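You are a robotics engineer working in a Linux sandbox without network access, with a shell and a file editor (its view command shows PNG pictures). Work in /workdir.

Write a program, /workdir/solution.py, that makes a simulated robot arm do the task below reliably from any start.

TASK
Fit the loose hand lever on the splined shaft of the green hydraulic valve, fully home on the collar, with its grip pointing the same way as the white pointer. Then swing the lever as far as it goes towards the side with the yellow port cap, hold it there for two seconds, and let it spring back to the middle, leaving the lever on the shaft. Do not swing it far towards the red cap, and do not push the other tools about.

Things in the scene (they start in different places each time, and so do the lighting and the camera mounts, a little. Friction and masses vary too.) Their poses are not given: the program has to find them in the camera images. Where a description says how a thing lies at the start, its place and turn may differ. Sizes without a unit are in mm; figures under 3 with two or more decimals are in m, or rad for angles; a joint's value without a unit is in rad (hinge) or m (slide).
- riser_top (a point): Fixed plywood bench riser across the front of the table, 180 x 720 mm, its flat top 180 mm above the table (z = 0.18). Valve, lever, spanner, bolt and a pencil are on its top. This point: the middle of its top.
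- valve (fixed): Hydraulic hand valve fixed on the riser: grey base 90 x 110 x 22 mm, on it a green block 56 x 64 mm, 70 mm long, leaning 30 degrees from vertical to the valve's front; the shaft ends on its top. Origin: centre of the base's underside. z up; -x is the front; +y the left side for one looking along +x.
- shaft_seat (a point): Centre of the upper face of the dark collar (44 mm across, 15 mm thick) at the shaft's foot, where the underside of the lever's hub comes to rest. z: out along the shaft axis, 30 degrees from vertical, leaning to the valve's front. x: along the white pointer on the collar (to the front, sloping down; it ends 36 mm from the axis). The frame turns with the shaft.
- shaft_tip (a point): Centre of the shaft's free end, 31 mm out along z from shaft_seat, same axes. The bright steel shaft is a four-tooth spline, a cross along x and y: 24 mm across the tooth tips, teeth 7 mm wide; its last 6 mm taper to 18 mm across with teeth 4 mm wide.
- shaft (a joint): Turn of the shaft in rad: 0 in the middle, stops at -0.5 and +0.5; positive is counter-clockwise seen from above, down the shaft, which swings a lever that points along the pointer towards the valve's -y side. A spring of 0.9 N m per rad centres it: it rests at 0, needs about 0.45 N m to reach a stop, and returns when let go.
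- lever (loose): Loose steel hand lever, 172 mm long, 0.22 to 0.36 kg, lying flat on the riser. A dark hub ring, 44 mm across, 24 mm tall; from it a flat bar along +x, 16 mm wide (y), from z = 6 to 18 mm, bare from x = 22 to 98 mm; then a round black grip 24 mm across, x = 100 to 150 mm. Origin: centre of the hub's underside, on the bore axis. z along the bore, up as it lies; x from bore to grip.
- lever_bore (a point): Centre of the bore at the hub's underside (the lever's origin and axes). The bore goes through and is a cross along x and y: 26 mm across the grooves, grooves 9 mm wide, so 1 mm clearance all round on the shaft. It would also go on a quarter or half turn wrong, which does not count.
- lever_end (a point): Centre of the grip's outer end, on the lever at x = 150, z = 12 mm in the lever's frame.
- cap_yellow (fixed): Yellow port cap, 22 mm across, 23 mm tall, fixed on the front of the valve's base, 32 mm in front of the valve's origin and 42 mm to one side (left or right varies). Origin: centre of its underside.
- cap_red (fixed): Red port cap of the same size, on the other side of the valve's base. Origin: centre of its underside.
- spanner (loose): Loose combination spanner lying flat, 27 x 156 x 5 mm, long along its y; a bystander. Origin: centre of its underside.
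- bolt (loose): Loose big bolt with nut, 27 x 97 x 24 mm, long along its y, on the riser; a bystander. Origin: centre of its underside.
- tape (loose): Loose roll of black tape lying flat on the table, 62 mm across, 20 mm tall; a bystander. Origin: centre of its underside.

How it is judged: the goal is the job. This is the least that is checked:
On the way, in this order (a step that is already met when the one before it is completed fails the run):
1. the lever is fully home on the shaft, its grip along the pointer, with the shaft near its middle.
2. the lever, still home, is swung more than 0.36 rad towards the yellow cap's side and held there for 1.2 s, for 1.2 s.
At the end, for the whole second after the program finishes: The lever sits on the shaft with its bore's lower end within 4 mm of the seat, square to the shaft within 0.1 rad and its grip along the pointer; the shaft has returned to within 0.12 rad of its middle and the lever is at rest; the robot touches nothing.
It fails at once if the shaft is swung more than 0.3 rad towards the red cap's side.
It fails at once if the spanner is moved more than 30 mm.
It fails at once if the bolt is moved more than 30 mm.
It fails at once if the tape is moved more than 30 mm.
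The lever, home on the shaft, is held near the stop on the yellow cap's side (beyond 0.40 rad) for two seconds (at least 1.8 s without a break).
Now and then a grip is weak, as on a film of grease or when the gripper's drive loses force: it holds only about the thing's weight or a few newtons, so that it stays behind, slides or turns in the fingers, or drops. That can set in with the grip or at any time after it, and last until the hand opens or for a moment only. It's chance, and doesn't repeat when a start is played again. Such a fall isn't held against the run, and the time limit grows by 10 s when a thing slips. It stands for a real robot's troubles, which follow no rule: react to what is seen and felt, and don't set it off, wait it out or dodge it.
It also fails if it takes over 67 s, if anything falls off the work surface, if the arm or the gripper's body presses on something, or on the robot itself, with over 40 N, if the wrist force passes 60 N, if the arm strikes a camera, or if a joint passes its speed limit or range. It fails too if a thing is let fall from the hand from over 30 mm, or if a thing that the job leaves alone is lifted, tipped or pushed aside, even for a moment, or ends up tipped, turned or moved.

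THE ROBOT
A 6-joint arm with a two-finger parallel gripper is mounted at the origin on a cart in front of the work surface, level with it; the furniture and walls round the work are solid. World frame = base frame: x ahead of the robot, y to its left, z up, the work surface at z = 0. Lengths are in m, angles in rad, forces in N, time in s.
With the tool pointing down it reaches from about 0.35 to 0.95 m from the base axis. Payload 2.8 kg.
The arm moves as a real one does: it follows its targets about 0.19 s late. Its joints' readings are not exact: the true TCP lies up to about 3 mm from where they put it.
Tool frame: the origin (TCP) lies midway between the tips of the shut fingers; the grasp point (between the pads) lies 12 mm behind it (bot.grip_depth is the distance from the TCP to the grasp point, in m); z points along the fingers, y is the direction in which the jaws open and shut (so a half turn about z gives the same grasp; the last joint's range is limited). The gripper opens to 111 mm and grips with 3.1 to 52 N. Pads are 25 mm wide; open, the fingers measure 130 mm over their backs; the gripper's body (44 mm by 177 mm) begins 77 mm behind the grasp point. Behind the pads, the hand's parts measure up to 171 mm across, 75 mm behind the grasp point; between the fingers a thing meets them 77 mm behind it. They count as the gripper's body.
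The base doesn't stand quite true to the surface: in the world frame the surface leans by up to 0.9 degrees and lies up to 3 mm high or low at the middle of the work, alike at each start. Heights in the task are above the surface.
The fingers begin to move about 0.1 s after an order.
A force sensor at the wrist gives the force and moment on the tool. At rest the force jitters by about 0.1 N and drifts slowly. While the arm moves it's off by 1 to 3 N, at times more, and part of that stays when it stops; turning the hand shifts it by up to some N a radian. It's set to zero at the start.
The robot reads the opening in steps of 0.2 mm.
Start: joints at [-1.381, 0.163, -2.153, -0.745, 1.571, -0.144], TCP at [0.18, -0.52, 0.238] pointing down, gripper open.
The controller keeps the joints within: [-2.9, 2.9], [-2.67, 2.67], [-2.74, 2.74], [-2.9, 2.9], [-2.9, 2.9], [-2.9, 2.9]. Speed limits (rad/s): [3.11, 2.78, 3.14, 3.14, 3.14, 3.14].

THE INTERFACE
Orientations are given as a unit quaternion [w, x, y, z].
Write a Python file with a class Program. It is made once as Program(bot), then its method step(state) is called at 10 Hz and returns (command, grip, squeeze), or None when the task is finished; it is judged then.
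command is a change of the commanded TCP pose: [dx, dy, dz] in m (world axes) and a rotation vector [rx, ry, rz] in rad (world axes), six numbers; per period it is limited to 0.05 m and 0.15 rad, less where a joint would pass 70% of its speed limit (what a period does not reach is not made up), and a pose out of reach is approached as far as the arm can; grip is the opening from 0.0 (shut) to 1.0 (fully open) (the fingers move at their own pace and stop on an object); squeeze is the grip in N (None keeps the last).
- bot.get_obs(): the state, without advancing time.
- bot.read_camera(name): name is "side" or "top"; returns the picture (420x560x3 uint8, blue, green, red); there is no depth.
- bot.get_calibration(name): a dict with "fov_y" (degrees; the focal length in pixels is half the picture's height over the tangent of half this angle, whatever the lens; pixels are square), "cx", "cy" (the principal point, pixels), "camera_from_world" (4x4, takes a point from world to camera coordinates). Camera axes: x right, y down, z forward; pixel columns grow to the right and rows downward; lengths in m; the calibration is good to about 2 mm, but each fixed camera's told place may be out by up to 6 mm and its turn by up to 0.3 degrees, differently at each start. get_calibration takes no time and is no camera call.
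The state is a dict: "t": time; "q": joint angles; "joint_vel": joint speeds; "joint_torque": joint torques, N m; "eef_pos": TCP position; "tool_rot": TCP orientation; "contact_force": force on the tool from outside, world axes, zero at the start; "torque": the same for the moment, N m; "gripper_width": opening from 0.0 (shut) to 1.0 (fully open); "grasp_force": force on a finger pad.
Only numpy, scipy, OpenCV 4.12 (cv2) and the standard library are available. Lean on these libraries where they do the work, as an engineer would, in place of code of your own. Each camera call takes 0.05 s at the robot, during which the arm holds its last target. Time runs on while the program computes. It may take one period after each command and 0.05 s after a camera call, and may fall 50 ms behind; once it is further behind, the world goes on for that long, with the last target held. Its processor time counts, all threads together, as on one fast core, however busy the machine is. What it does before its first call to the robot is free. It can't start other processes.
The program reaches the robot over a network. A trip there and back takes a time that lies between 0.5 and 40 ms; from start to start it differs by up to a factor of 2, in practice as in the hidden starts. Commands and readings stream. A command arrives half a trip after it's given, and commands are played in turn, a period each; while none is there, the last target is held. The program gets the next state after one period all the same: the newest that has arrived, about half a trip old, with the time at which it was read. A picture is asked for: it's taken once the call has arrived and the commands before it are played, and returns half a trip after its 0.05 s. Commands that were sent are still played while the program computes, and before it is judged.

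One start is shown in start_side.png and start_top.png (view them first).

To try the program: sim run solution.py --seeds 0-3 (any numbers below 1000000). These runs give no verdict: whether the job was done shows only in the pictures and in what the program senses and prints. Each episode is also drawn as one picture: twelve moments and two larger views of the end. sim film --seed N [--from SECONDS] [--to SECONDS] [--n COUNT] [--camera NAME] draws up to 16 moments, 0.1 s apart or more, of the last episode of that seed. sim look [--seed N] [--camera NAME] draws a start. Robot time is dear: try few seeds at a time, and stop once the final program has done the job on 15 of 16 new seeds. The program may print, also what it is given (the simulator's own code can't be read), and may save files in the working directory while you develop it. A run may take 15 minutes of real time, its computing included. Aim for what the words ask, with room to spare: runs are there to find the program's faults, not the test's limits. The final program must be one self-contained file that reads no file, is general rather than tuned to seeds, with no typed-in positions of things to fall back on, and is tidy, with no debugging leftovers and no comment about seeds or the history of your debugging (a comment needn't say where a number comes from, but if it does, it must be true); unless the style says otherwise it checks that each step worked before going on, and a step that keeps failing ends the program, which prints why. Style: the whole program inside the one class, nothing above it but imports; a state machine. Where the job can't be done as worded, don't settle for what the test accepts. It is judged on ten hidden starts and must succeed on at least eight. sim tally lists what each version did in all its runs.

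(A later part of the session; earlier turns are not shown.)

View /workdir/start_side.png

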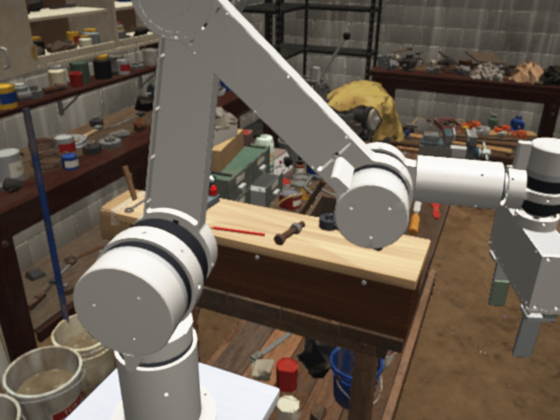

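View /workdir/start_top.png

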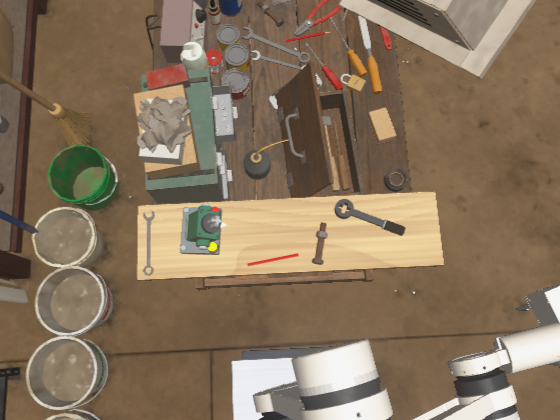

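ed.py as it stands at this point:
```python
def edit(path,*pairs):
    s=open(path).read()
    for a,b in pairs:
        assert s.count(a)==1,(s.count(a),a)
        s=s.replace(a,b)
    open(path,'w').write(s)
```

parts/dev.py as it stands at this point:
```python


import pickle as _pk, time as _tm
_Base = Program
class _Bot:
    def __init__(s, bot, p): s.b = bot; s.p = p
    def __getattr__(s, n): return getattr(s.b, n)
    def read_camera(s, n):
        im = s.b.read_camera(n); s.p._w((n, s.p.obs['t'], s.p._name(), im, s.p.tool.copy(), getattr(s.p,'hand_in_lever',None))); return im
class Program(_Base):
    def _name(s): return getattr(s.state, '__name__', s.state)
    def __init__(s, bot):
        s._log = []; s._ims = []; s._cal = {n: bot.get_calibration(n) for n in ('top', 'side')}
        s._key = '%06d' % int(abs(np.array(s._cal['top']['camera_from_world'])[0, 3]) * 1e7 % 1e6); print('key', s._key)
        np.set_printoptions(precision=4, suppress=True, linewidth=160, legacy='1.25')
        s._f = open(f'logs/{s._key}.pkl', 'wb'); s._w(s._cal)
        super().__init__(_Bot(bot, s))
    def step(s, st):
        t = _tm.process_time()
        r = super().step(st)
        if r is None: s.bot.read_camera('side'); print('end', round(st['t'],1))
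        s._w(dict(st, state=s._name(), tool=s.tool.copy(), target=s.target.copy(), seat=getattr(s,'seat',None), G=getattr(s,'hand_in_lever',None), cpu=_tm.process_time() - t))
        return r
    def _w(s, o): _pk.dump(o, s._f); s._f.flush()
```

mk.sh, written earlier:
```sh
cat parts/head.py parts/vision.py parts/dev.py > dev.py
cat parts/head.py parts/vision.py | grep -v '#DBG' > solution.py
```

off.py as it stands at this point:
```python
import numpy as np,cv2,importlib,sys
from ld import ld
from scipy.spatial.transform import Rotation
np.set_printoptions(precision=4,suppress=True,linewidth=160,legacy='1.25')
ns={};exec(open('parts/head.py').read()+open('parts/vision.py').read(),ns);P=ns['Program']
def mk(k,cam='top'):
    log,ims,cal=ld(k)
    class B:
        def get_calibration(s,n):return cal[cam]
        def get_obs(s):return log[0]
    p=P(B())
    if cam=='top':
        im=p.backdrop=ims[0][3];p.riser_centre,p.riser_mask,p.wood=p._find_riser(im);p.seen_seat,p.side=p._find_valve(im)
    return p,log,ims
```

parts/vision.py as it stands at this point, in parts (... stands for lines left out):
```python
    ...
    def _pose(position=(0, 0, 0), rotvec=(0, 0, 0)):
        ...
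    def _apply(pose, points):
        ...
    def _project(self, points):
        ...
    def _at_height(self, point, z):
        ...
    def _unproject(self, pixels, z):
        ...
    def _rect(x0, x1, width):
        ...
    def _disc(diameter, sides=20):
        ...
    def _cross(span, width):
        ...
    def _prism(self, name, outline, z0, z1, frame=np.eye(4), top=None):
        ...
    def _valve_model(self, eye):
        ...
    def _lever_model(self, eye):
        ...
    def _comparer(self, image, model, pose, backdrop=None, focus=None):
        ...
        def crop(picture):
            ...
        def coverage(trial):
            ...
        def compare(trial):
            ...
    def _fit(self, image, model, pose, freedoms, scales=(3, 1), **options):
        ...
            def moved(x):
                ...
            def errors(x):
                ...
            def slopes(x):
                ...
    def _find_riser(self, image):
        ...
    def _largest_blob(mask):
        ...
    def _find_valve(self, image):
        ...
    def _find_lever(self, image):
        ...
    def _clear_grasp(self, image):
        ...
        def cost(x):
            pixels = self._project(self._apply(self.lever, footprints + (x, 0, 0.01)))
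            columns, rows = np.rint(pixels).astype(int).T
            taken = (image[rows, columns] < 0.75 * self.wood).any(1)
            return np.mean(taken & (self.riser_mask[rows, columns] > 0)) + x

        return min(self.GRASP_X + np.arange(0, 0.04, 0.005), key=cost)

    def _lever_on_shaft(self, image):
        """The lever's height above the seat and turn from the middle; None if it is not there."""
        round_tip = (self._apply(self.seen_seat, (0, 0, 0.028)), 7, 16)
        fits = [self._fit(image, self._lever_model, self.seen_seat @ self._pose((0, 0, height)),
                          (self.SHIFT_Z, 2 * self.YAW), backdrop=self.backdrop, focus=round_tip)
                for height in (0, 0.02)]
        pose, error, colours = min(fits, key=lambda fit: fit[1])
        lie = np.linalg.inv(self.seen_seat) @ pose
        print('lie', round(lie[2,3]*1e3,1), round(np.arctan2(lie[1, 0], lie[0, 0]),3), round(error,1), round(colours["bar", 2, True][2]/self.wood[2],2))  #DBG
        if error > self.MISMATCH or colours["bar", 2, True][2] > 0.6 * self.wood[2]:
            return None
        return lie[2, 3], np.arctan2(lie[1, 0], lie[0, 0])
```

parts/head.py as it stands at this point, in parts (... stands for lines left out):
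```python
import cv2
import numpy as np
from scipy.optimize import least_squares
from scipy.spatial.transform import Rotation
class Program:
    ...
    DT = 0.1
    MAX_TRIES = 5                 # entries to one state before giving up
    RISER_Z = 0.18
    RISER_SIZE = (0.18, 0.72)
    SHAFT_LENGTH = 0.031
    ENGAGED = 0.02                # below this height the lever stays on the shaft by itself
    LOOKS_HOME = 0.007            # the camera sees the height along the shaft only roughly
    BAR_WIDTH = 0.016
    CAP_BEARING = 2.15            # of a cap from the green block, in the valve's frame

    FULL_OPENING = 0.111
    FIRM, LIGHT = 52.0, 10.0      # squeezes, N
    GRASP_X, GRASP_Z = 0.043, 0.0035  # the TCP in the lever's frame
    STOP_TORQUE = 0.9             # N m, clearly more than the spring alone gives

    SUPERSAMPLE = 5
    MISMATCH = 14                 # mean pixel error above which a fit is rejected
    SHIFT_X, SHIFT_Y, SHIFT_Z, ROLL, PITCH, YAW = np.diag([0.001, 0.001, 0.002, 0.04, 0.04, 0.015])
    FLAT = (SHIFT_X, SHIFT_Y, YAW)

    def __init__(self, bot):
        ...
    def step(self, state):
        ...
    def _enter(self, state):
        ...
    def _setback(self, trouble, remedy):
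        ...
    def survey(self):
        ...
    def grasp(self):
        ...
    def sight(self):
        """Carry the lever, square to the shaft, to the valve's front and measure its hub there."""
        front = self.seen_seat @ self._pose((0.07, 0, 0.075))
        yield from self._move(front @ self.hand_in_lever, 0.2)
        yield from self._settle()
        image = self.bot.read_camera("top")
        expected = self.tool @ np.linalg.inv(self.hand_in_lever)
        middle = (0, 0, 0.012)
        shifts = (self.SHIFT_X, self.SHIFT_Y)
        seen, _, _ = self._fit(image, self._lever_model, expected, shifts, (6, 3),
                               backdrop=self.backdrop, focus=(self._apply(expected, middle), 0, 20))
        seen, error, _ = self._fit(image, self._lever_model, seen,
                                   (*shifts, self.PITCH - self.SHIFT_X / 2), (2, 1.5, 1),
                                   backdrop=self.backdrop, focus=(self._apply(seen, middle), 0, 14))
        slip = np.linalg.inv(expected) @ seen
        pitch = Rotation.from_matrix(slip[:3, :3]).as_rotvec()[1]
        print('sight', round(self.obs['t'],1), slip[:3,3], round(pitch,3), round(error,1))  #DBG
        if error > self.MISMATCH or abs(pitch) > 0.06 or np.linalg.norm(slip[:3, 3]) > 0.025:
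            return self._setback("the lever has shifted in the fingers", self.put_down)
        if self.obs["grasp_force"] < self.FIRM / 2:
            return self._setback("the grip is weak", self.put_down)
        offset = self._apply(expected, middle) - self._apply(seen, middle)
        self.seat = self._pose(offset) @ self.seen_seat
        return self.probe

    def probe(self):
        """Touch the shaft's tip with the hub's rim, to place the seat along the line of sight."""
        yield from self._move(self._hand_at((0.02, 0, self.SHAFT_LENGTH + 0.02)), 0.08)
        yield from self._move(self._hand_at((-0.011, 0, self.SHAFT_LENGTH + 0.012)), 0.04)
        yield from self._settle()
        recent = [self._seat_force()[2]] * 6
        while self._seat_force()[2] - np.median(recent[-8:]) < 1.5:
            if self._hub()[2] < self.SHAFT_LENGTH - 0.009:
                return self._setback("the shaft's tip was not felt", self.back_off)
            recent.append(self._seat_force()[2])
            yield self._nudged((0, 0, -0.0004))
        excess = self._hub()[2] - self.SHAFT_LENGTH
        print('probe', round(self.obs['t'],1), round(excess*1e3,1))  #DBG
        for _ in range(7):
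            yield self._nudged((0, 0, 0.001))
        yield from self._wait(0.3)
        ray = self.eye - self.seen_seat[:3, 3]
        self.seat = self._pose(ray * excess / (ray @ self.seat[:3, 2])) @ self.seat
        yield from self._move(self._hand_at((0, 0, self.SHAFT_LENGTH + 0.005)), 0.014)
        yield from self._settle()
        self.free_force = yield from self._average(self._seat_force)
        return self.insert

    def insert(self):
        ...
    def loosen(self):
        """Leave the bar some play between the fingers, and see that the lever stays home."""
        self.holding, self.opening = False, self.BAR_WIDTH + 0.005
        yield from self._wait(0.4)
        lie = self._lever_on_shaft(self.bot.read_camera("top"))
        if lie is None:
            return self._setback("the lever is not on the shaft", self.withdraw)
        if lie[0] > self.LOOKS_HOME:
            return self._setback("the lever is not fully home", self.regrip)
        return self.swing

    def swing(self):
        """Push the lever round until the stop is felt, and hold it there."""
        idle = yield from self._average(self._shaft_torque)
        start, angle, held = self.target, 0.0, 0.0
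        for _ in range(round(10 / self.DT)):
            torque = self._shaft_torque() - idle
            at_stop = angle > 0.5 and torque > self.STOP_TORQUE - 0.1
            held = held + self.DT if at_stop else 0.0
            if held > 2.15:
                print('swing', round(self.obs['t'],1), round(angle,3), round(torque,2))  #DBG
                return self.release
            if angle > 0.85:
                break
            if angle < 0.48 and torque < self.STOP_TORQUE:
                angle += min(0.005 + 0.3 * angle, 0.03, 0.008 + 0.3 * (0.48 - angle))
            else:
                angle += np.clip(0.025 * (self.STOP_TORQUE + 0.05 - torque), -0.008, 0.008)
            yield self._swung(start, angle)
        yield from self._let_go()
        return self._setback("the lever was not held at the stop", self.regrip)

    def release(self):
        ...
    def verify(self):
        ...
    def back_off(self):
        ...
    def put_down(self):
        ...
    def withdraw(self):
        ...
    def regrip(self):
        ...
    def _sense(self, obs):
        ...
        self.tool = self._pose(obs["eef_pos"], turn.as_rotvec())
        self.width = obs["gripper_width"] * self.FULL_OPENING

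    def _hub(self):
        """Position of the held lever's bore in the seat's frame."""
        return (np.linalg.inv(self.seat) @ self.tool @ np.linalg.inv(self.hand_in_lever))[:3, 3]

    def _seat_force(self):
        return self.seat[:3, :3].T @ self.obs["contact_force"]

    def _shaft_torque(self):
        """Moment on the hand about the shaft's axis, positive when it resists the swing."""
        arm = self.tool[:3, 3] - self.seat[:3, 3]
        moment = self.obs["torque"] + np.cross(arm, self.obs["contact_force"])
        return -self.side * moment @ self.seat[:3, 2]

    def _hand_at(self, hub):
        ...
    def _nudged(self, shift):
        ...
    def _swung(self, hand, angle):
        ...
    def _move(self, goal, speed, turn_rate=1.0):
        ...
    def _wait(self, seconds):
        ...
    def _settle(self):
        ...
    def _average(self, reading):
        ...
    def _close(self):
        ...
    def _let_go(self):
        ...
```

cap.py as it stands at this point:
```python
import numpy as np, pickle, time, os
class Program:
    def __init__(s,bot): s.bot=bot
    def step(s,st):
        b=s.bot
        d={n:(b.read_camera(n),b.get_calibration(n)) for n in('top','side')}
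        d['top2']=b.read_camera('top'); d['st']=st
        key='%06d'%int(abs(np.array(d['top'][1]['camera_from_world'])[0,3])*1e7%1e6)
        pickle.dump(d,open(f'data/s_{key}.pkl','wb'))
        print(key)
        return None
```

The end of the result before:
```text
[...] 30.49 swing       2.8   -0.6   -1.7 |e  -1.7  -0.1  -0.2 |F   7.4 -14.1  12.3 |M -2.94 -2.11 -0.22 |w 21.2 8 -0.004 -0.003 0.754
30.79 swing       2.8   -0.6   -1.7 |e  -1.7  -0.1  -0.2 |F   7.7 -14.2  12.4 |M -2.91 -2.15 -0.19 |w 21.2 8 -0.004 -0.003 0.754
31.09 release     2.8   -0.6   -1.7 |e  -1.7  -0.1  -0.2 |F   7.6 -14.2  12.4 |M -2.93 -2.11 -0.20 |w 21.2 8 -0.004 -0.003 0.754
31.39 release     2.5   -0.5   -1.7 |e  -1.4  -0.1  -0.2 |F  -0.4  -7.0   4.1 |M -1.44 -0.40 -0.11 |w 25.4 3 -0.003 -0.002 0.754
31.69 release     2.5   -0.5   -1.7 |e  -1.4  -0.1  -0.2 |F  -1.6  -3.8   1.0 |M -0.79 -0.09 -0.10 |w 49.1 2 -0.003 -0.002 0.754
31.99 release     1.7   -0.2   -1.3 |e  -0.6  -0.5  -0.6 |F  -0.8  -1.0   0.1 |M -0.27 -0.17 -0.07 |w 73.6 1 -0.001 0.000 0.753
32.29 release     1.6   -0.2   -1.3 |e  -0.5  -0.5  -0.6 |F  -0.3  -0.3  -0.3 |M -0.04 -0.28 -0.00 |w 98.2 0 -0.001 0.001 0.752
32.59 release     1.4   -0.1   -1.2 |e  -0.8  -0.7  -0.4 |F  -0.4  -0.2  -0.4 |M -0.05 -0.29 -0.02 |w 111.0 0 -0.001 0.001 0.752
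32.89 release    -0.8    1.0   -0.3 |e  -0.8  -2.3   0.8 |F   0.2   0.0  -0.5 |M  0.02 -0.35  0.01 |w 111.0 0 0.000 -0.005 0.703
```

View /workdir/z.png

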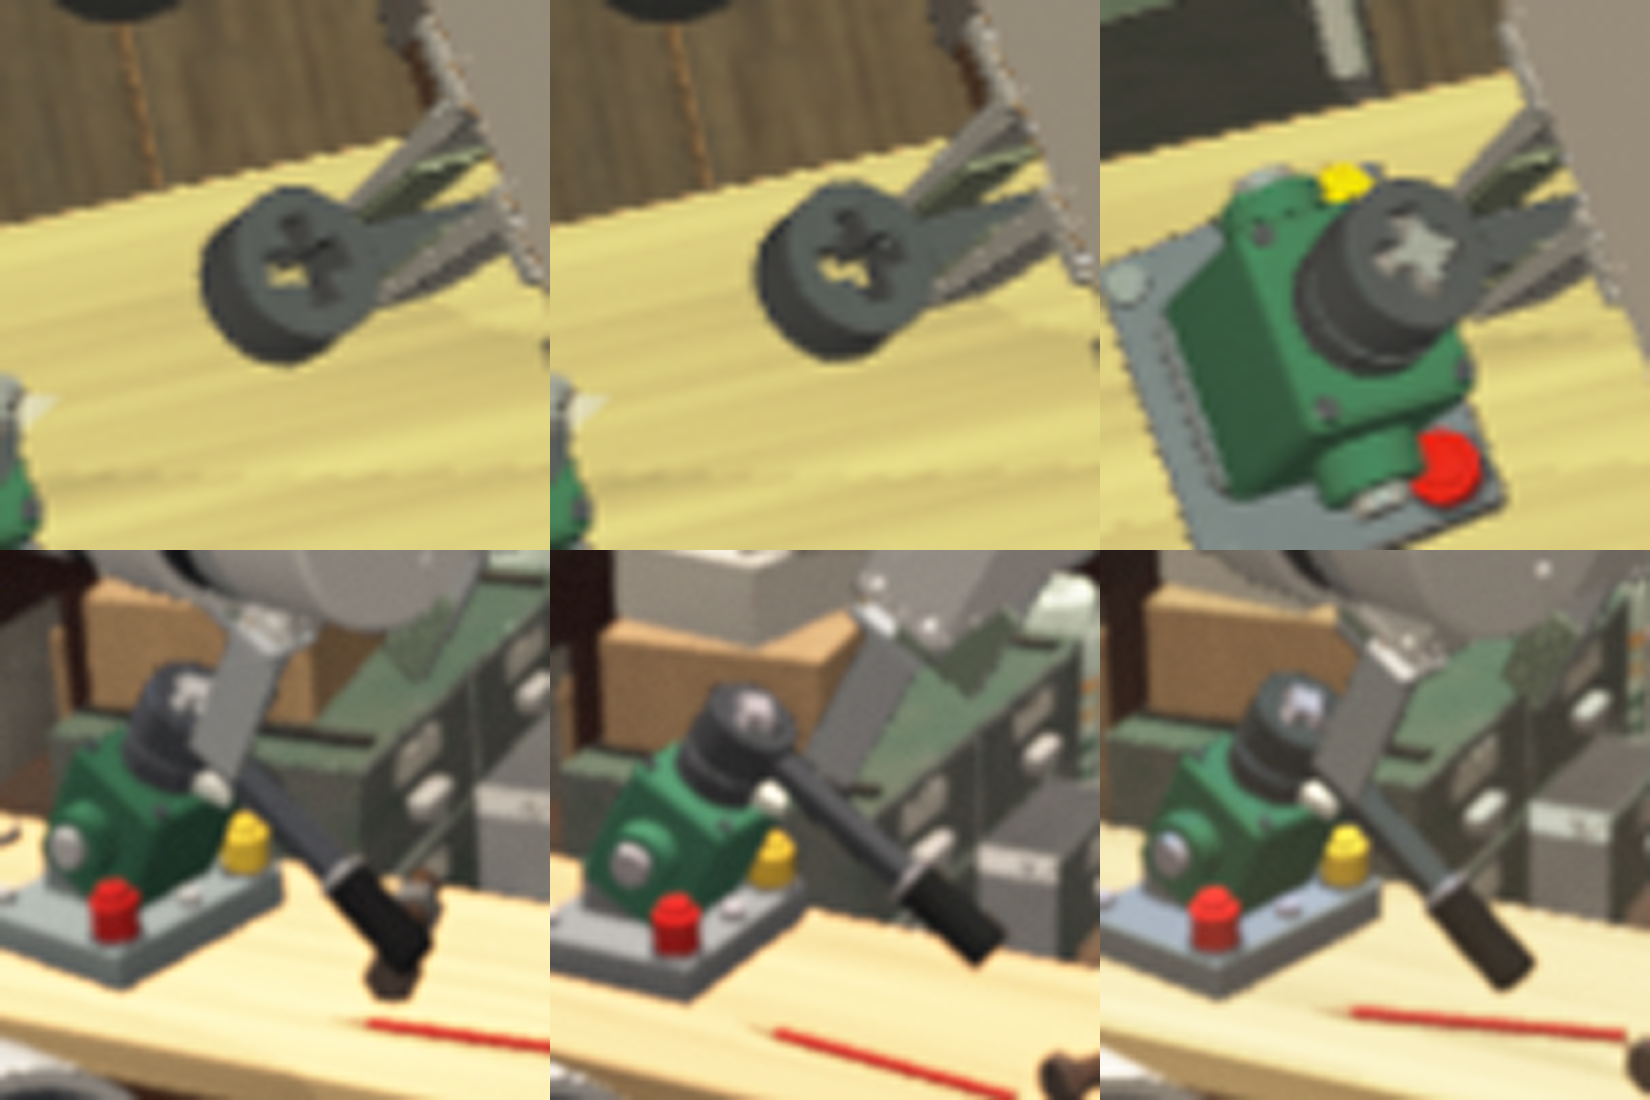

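```bash
cd /workdir; python3 - <<'E'
from ed import edit
edit('parts/vision.py',
("def _lever_on_shaft(self, image):","def _lever_on_shaft(self, image, turn=0.0):"),
("""        fits = [self._fit(image, self._lever_model, self.seen_seat @ self._pose((0, 0, height)),
                          (self.SHIFT_Z, 2 * self.YAW), backdrop=self.backdrop, focus=round_tip)
                for height in (0, 0.02)]""","""        guesses = [self.seen_seat @ self._pose((0, 0, z), (0, 0, turn)) for z in (0, 0.02)]
        fits = [self._fit(image, self._lever_model, guess, (self.SHIFT_Z, 2 * self.YAW),
                          backdrop=self.backdrop, focus=round_tip) for guess in guesses]"""))
edit('parts/head.py',
("0.043, 0.0035  # the TCP in the lever's frame\n","0.046, 0.0035  # the TCP in the lever's frame, for carrying\n    PUSH_X = 0.067                # and for swinging\n    SENSOR_DEPTH = 0.18           # of the wrist sensor behind the TCP\n"),
("STOP_TORQUE = 0.9 ","STOP_TORQUE = 0.95"),
("""        yield from self._move(front @""","""        front[0, 3] = self.riser_centre[0]
        yield from self._move(front @"""),
("abs(pitch) > 0.06","abs(pitch) > 0.12"),
("""        offset = self._apply(expected, middle) - self._apply(seen, middle)
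        self.seat = self._pose(offset) @ self.seen_seat
""","""        pads = self._pose((self.hand_in_lever[0, 3], 0, 0.012))
        turned = pads @ self._pose(rotvec=(0, pitch, 0)) @ np.linalg.inv(pads)
        self.hand_in_lever = np.linalg.inv(turned) @ self.hand_in_lever
        offset = self._apply(expected @ turned, middle) - self._apply(seen, middle)
        self.seat = self._pose(offset) @ self.seen_seat
        self._raise_seat(-offset @ self.seat[:3, 2])
"""),
("""        ray = self.eye - self.seen_seat[:3, 3]
        self.seat = self._pose(ray * excess / (ray @ self.seat[:3, 2])) @ self.seat
""","""        self._raise_seat(excess)
"""),
("    def _seat_force(self):",'''    def _raise_seat(self, height):
        """Shift the seat along the line of sight, by a height measured along the shaft."""
        ray = self.eye - self.seen_seat[:3, 3]
        self.seat = self._pose(ray * height / (ray @ self.seat[:3, 2])) @ self.seat

    def _seat_force(self):'''),
("self.SHAFT_LENGTH + 0.012","self.SHAFT_LENGTH + 0.013"),
("arm = self.tool[:3, 3] - self.seat[:3, 3]","arm = self._apply(self.tool, (0, 0, -self.SENSOR_DEPTH)) - self.seat[:3, 3]"),
('''        """Leave the bar some play between the fingers, and see that the lever stays home."""''','''        """Give the bar some play, slide out along it for leverage, and see that the hub is home."""'''),
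("""self.BAR_WIDTH + 0.005
        yield from self._wait(0.4)
""","""self.BAR_WIDTH + 0.006
        yield from self._wait(0.3)
        yield from self._move(self._nudged((self.PUSH_X - self.hand_in_lever[0, 3], 0, -0.004)), 0.03)
        yield from self._wait(0.3)
"""),
("angle > 0.5 and torque","angle > 0.45 and torque"),
("""  #DBG
                return self.release
            if angle > 0.85:""","""  #DBG
                lie = self._lever_on_shaft(self.bot.read_camera("top"), self.side * 0.55)
                if lie and self.side * lie[1] > 0.42:
                    return self.release
                break
            if angle > 0.9:"""),
("np.clip(0.025 * (self.STOP_TORQUE + 0.05 - torque)","np.clip(0.018 * (self.STOP_TORQUE + 0.1 - torque)"),
)
E
sh mk.sh; sim run dev.py --seeds 1; sim run dev.py --seeds 5-8
```

```text
seed 1: ran (33.38 s, 0.38 s of it while the program computed)
  peaks (forces smoothed over 0.04 s; joint_speed as a share of its limit): {'wrist_N': 22.07, 'joint_speed': 0.33}
  printed:
    key 067637
    survey [0.4313 0.0072] [0.4443 0.149  0.284 ] 1.0 [  0.5219   4.8042   0.4224  -0.0959 -64.6659]
    place (0.046, 0, 0.0035)
    sight 7.0 [-0.0018 -0.003   0.    ] 0.025 6.3
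    probe 11.3 5.6
    insert 20.7 [-0.0047  0.8194 -0.4883] [ 1.4779 -1.3855 13.4082]
    lie 3.2 -0.013 5.8 0.4
    swing 28.1 0.555 1.08
    lie 2.5 0.58 6.2 0.4
    lie 4.3 -0.004 5.5 0.39
    Done: the lever is home, was held at the yellow stop and has sprung back.
    end 31.9
seed 1 drawn, picture: /workdir/pics/film_21_1.png
1 run
seed 5: ran (35.68 s, 0.32 s of it while the program computed)
  peaks (forces smoothed over 0.04 s; joint_speed as a share of its limit): {'wrist_N': 18.67, 'joint_speed': 0.39}
  printed:
    key 867995
    survey [ 0.4348 -0.0004] [0.417  0.1965 0.284 ] -1.0 [  0.5398   5.6862   0.4307  -0.1122 -95.6905]
    place (0.046, 0, 0.0035)
    sight 7.1 [-0.0008 -0.0003  0.    ] 0.0 4.6
    probe 12.4 1.8
    insert 21.6 [-0.2396  1.0467 -0.3905] [ 2.6619 -5.269  20.6644]
    lie 3.7 -0.008 3.4 0.34
    swing 30.1 0.662 1.06
    lie 1.5 -0.638 3.8 0.36
    lie 1.7 -0.06 4.0 0.35
    Done: the lever is home, was held at the yellow stop and has sprung back.
    end 34.2
seed 6: ran (37.98 s, 0.53 s of it while the program computed)
  peaks (forces smoothed over 0.04 s; joint_speed as a share of its limit): {'wrist_N': 16.63, 'joint_speed': 0.55}
  printed:
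    key 382680
    survey [ 0.435  -0.0019] [0.4394 0.1241 0.284 ] -1.0 [ 0.4276  3.7302  0.4029 -0.2969 49.5835]
    place (0.046, 0, 0.0035)
    sight 9.4 [-0.0052 -0.0008  0.    ] -0.007 3.9
    probe 14.6 2.3
    insert 23.8 [-0.1085  1.2214 -0.4274] [ 1.2783 -2.7174 14.5905]
    lie 2.9 -0.014 4.0 0.42
    swing 32.5 0.681 1.05
    lie 1.6 -0.648 3.6 0.44
    lie 0.7 -0.06 5.1 0.43
    Done: the lever is home, was held at the yellow stop and has sprung back.
    end 36.5
seed 7: ran (37.59 s, 0.42 s of it while the program computed)
  peaks (forces smoothed over 0.04 s; joint_speed as a share of its limit): {'wrist_N': 17.67, 'joint_speed': 0.51}
  printed:
    key 262041
    survey [ 0.4344 -0.0006] [0.4268 0.1961 0.284 ] 1.0 [ 0.5114  5.1166  0.4064 -0.2597 62.1605]
    place (0.046, 0, 0.0035)
    sight 9.3 [-0.0043 -0.0018 -0.    ] 0.0 4.8
    probe 14.4 2.5
    insert 23.5 [-0.4734  1.3115 -0.3827] [ 1.7539 -2.1191 14.2895]
    lie 3.1 -0.007 3.4 0.35
    swing 32.0 0.649 1.06
    lie 1.6 0.605 4.7 0.35
    lie 3.5 0.001 3.8 0.34
    Done: the lever is home, was held at the yellow stop and has sprung back.
    end 36.1
seed 8: ran (36.27 s, 0.4 s of it while the program computed)
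  peaks (forces smoothed over 0.04 s; joint_speed as a share of its limit): {'wrist_N': 16.44, 'joint_speed': 0.48}
  printed:
    key 033897
    survey [ 0.4353 -0.0041] [0.4527 0.1872 0.284 ] -1.0 [   0.4946    6.1903    0.4913   -0.1554 -119.193 ]
    place (0.046, 0, 0.0035)
    sight 7.3 [-0.0015 -0.0001 -0.    ] 0.006 4.9
    probe 12.8 1.4
    insert 22.0 [-0.1773  1.1095 -0.4128] [ 0.6774 -2.0379 14.1005]
    lie 4.0 -0.026 4.7 0.36
    swing 30.8 0.674 1.09
    lie 2.2 -0.662 4.6 0.37
    lie 1.5 -0.073 6.5 0.35
    Done: the lever is home, was held at the yellow stop and has sprung back.
    end 34.8
seed 5 drawn, picture: /workdir/pics/film_25_5.png
seed 6 drawn, picture: /workdir/pics/film_25_6.png
seed 7 drawn, picture: /workdir/pics/film_25_7.png
seed 8 drawn, picture: /workdir/pics/film_25_8.png
4 run
```

```bash
cd /workdir; sim film --seed 8 --from 20 --to 36 --n 12 --camera top | tee f.txt; cp $(grep -o '/workdir/pics/.*png' f.txt) z.png; sim run dev.py --seeds 9-16 | grep -v -e drawn -e place
```

View /workdir/z.png

```text
picture: /workdir/pics/part_0_8.png
seed 9: ran (37.39 s, 0.42 s of it while the program computed)
  peaks (forces smoothed over 0.04 s; joint_speed as a share of its limit): {'wrist_N': 15.54, 'joint_speed': 0.42}
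  printed:
    key 510331
    survey [0.4414 0.0006] [0.428  0.2114 0.284 ] -1.0 [ 0.5372  5.1991  0.4404 -0.2422 93.8136]
    sight 9.0 [-0.0071  0.0065 -0.    ] -0.0 5.6
    probe 13.8 3.6
    insert 23.0 [-0.0889  1.102  -0.5516] [ 1.4509 -2.8392 14.817 ]
    lie 3.5 -0.026 4.5 0.34
    swing 31.8 0.685 1.08
    lie 1.8 -0.651 3.9 0.34
    lie 1.3 -0.067 6.1 0.32
    Done: the lever is home, was held at the yellow stop and has sprung back.
    end 35.9
seed 10: ran (33.99 s, 0.32 s of it while the program computed)
  peaks (forces smoothed over 0.04 s; joint_speed as a share of its limit): {'wrist_N': 19.7, 'joint_speed': 0.26}
  printed:
    key 102674
    survey [0.4353 0.0025] [0.4429 0.1739 0.284 ] 1.0 [  0.4249   5.5264   0.4165  -0.1543 -67.5524]
    sight 7.1 [-0.0014 -0.0008 -0.    ] 0.001 4.4
    probe 11.9 3.6
    insert 20.7 [-0.3226  1.3739 -0.2557] [ 3.0999 -2.9995 15.9832]
    lie 4.1 0.019 3.0 0.47
    swing 28.6 0.6 1.05
    lie 2.7 0.596 4.1 0.47
    lie 4.6 0.019 3.2 0.47
    Done: the lever is home, was held at the yellow stop and has sprung back.
    end 32.5
seed 11: ran (36.35 s, 0.45 s of it while the program computed)
  peaks (forces smoothed over 0.04 s; joint_speed as a share of its limit): {'wrist_N': 18.23, 'joint_speed': 0.38}
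  printed:
    key 639489
    survey [ 0.428 -0.001] [0.41   0.1715 0.284 ] -1.0 [  0.4506   5.3617   0.3882  -0.1941 -92.3587]
    sight 7.1 [ 0.0001 -0.0067  0.    ] -0.002 4.5
    probe 12.7 0.8
    insert 21.7 [-0.4875  1.4417 -0.2342] [ 1.6692 -1.7025 14.1418]
    lie 3.1 -0.003 3.4 0.32
    swing 30.7 0.69 1.04
    lie 0.8 -0.641 3.8 0.34
    lie 1.8 -0.058 3.8 0.32
    Done: the lever is home, was held at the yellow stop and has sprung back.
    end 34.9
seed 12: ran (33.83 s, 0.44 s of it while the program computed)
  peaks (forces smoothed over 0.04 s; joint_speed as a share of its limit): {'wrist_N': 22.08, 'joint_speed': 0.3}
  printed:
    key 592955
    survey [0.435  0.0038] [0.4356 0.1878 0.284 ] 1.0 [  0.5067   5.334    0.4357  -0.1055 -78.5131]
    sight 7.2 [-0.0011 -0.0016 -0.    ] -0.0 5.3
    probe 11.8 4.1
    insert 20.6 [-0.2777  1.2145 -0.2627] [ 3.2838 -5.2059 17.7627]
    lie 4.4 -0.002 3.5 0.35
    swing 28.4 0.578 1.06
    lie 3.5 0.595 4.6 0.35
    lie 4.3 0.005 3.6 0.34
    Done: the lever is home, was held at the yellow stop and has sprung back.
    end 32.4
seed 13: ran (33.91 s, 0.63 s of it while the program computed)
  peaks (forces smoothed over 0.04 s; joint_speed as a share of its limit): {'wrist_N': 20.2, 'joint_speed': 0.32}
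  printed:
    key 664453
    survey [0.4443 0.0031] [0.4451 0.2105 0.284 ] 1.0 [  0.4372   5.088    0.4629  -0.1088 -84.6772]
    sight 7.5 [-0.0047  0.0063  0.    ] 0.004 4.5
    probe 11.8 5.5
    insert 20.7 [-0.3874  1.0728 -0.3014] [ 2.6983 -5.2762 17.661 ]
    lie 4.8 0.009 3.4 0.42
    swing 28.6 0.595 1.07
    lie 3.8 0.593 4.5 0.42
    lie 4.9 0.008 3.7 0.42
    Done: the lever is home, was held at the yellow stop and has sprung back.
    end 32.4
seed 14: ran (33.53 s, 0.56 s of it while the program computed)
  peaks (forces smoothed over 0.04 s; joint_speed as a share of its limit): {'wrist_N': 26.3, 'joint_speed': 0.53}
  printed:
    key 778654
    survey [0.4337 0.0063] [0.4589 0.1247 0.284 ] -1.0 [   0.4917    5.0514    0.4483   -0.1406 -121.2013]
    sight 7.0 [-0.0037 -0.0009 -0.    ] -0.001 6.4
    probe 11.5 5.1
    insert 20.6 [ 0.0823  1.0526 -0.3057] [-0.1335 -2.1377 12.8546]
    lie 3.0 -0.01 5.7 0.38
    swing 28.4 0.546 1.28
    lie 1.0 -0.657 4.7 0.38
    lie 1.6 -0.074 7.0 0.37
    Done: the lever is home, was held at the yellow stop and has sprung back.
    end 32.1
seed 15: ran (2.28 s)
  peaks (forces smoothed over 0.04 s; joint_speed as a share of its limit): {'wrist_N': 0.02, 'joint_speed': 0.0}
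  printed:
    key 559970
    0.1 s, survey: the valve is not in sight.
    0.3 s, survey: the valve is not in sight.
    0.4 s, survey: the valve is not in sight.
    0.6 s, survey: the valve is not in sight.
    0.8 s, survey: the valve is not in sight.
    Giving up after 5 tries of 'survey': the valve is not in sight.
    end 0.8
seed 16: ran (36.68 s, 0.38 s of it while the program computed)
  peaks (forces smoothed over 0.04 s; joint_speed as a share of its limit): {'wrist_N': 19.71, 'joint_speed': 0.44}
  printed:
    key 609010
    survey [ 0.4308 -0.0057] [0.4179 0.1747 0.284 ] 1.0 [ 0.5356  5.9435  0.4589 -0.2301 94.6479]
    sight 8.8 [ 0.0061 -0.0042 -0.    ] -0.02 5.6
    probe 14.5 0.1
    insert 23.4 [-0.3022  1.3321 -0.2467] [ 1.8601 -2.1801 14.196 ]
    lie 3.7 -0.005 3.9 0.36
    swing 31.3 0.59 1.04
    lie 1.1 0.592 5.1 0.36
    lie 3.5 0.014 3.9 0.36
    Done: the lever is home, was held at the yellow stop and has sprung back.
    end 35.2
8 run
```

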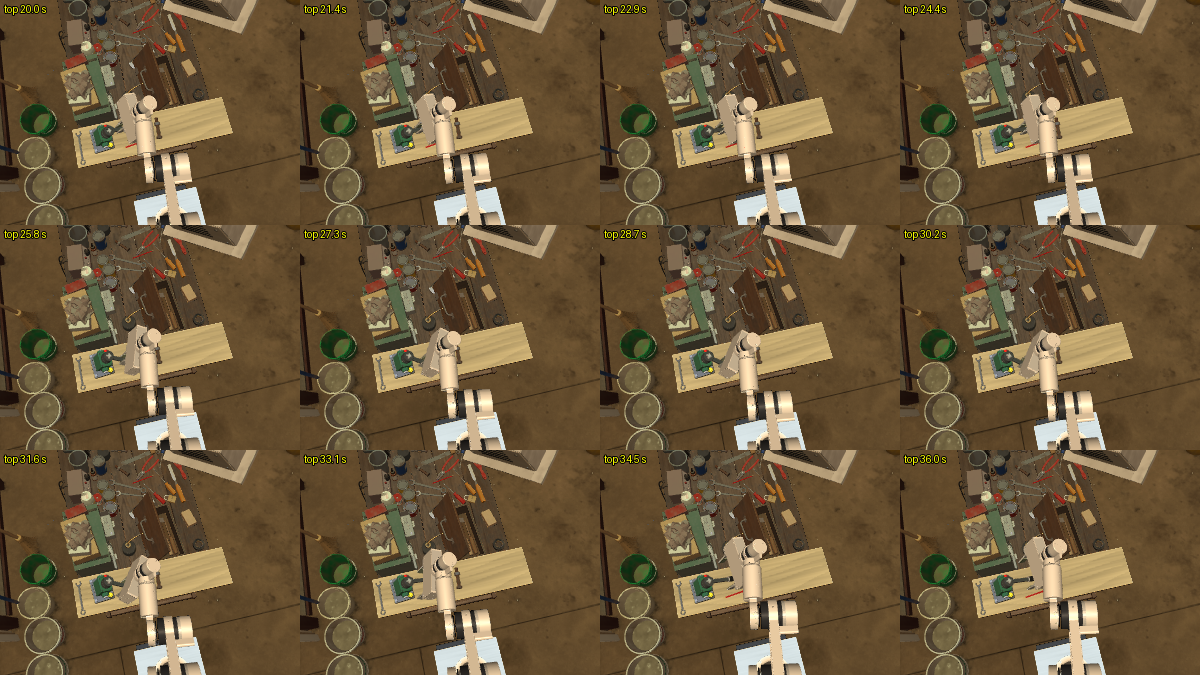

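```bash
cd /workdir; sed -i "s/for n in('top','side')}/for n in('top',)}/; s/d\['top2'\]=b.read_camera('top'); //" cap.py; sim run cap.py --seeds 100-139 | tail -1; cat > o4.py <<'E'
from off import *
import pickle,glob
log,ims,cal=ld('559970');pickle.dump({'top':(ims[0][3],cal['top']),'st':log[0]},open('data/s_000000.pkl','wb'))
o=[]
for f in sorted(glob.glob('data/s_*.pkl')):
    d=pickle.load(open(f,'rb'));im,c=d['top']
    class B:
        def get_calibration(s,n):return c
        def get_obs(s):return d['st']
    p=P(B());r=p._find_riser(im)
    o.append(cv2.resize(cv2.getRectSubPix(im,(90,90),tuple(p._project(np.array([.44,.2,.22])))),(240,240),interpolation=cv2.INTER_CUBIC))
    if r is None: print(f,'NO RISER');continue
    p.riser_centre,p.riser_mask,p.wood=r;p.dbg=[0]
    v=p._find_valve(im);a=np.hstack(p.dbg)[:4].round(1);p.lever=l=p._find_lever(im)
    print(f[7:13],cv2.cvtColor(np.uint8([[p.wood]]),cv2.COLOR_BGR2HSV)[0,0],v is not None,a,l is not None,np.hstack(p.dbg)[:2].round(2),l is not None and p._clear_grasp(im))
o+=[o[0]*0]*(-len(o)%7)
cv2.imwrite('z.png',np.vstack([np.hstack(o[i:i+7]) for i in range(0,len(o),7)]))
E
python3 o4.py
```

View /workdir/z.png

```text
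40 run
000000 [ 18  92 207] False [0] True [0.4  3.86] 0.046
017744 [ 22  87 234] True [ 18.2   7.    6.6 168.1] True [0.43 5.73] 0.046
087845 [ 24  85 230] True [  23.9    5.     4.9 -164.1] True [0.52 5.61] 0.046
171885 [ 22  83 230] False [0] True [0.5  5.76] 0.046
204434 [ 20  91 231] False [0] True [0.54 5.74] 0.046
275070 [ 23  77 237] False [0] True [0.38 5.08] 0.046
281060 [ 23 106 235] True [ 21.6   5.7   5.7 183. ] True [0.46 5.42] 0.046
348093 [ 20 102 215] True [ 22.9   5.1   5.1 171.7] True [0.5  4.89] 0.046
349737 [ 23  73 235] True [ 21.4   4.9   4.8 169. ] True [0.44 5.93] 0.046
355492 [ 21  95 218] True [  19.6    5.4    5.4 -192.9] True [0.49 5.24] 0.046
414450 [ 20  80 229] True [  23.7    5.2    5.1 -200. ] True [0.51 5.27] 0.046
417091 [ 23 103 241] True [  22.4    5.9    5.9 -174.8] True [0.47 5.05] 0.046
437397 [ 25  92 228] True [  21.7    6.3    6.3 -198.4] True [0.5  4.89] 0.046
446506 [ 22  91 218] True [ 20.6   5.2   5.2 192.8] True [0.48 5.51] 0.046
455830 [ 18  88 209] True [ 19.9   5.1   5.1 161.7] True [0.42 5.64] 0.046
458194 [ 18 119 223] True [  21.2    5.5    5.5 -149.1] True [0.46 4.5 ] 0.046
534607 [ 18  89 209] True [  20.4    5.9    5.7 -181.4] True [0.46 5.24] 0.046
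550200 [ 19  89 194] True [ 17.6   4.9   4.8 155.3] True [0.51 4.69] 0.046
582611 [ 22  86 237] True [  21.6    5.7    5.7 -170.3] True [0.43 4.94] 0.046
606645 [ 22 117 213] True [  17.7    5.1    5.1 -150. ] True [0.52 3.87] 0.046
617741 [ 20 122 228] True [  17.6    4.8    4.6 -149.9] True [0.47 4.25] 0.046
622014 [ 18  96 216] True [  21.1    6.3    6.3 -182. ] True [0.52 4.76] 0.046
623855 [ 19  93 213] True [  22.2    4.9    4.9 -176.2] True [0.53 5.06] 0.046
643324 [ 20  86 210] True [ 18.3   4.4   4.3 160.1] True [0.38 3.85] 0.046
645517 [ 22  81 236] True [ 23.1   5.1   5.  173.5] True [0.51 4.89] 0.046
682497 [ 19 100 220] True [  19.7    4.7    4.7 -186.8] True [0.53 4.18] 0.046
760512 [ 17  88 208] True [  21.3    4.3    4.2 -191.2] True [0.52 4.96] 0.046
810505 [ 20 104 235] True [ 17.8   4.4   4.4 138.1] True [0.4  4.12] 0.046
810570 [ 22 101 235] True [ 23.1   5.6   5.6 174.5] True [0.51 5.76] 0.046
812228 [ 22  93 245] True [ 18.9   5.4   5.4 154.9] True [0.42 4.92] 0.046
827067 [ 19  89 218] True [ 20.5   5.8   5.8 189.8] True [0.51 5.19] 0.046
827801 [ 21  80 226] True [  18.3    4.6    4.6 -158.6] True [0.42 4.68] 0.046
842799 [ 21 103 216] True [ 20.3   5.6   5.6 168.9] True [0.52 5.4 ] 0.046
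848966 [ 20 112 214] True [  19.     4.6    4.6 -188.9] True [0.51 5.13] 0.046
890351 [ 19  75 231] True [  23.     7.7    8.  -168.9] True [0.53 5.31] 0.046
935835 [ 17  92 222] False [0] True [0.5  5.39] 0.046
935918 [ 20  92 224] False [0] True [0.42 5.3 ] 0.046
953057 [ 21  88 225] True [  21.9    5.8    5.7 -180.9] True [0.45 4.76] 0.046
964507 [ 23  97 243] True [  23.7    5.7    5.6 -168. ] True [0.49 6.18] 0.046
983758 [ 17  84 225] True [  19.9    5.     5.  -162. ] True [0.39 4.1 ] 0.046
997635 [ 20 102 235] True [ 16.2   5.7   5.7 153.2] True [0.39 4.05] 0.046
```

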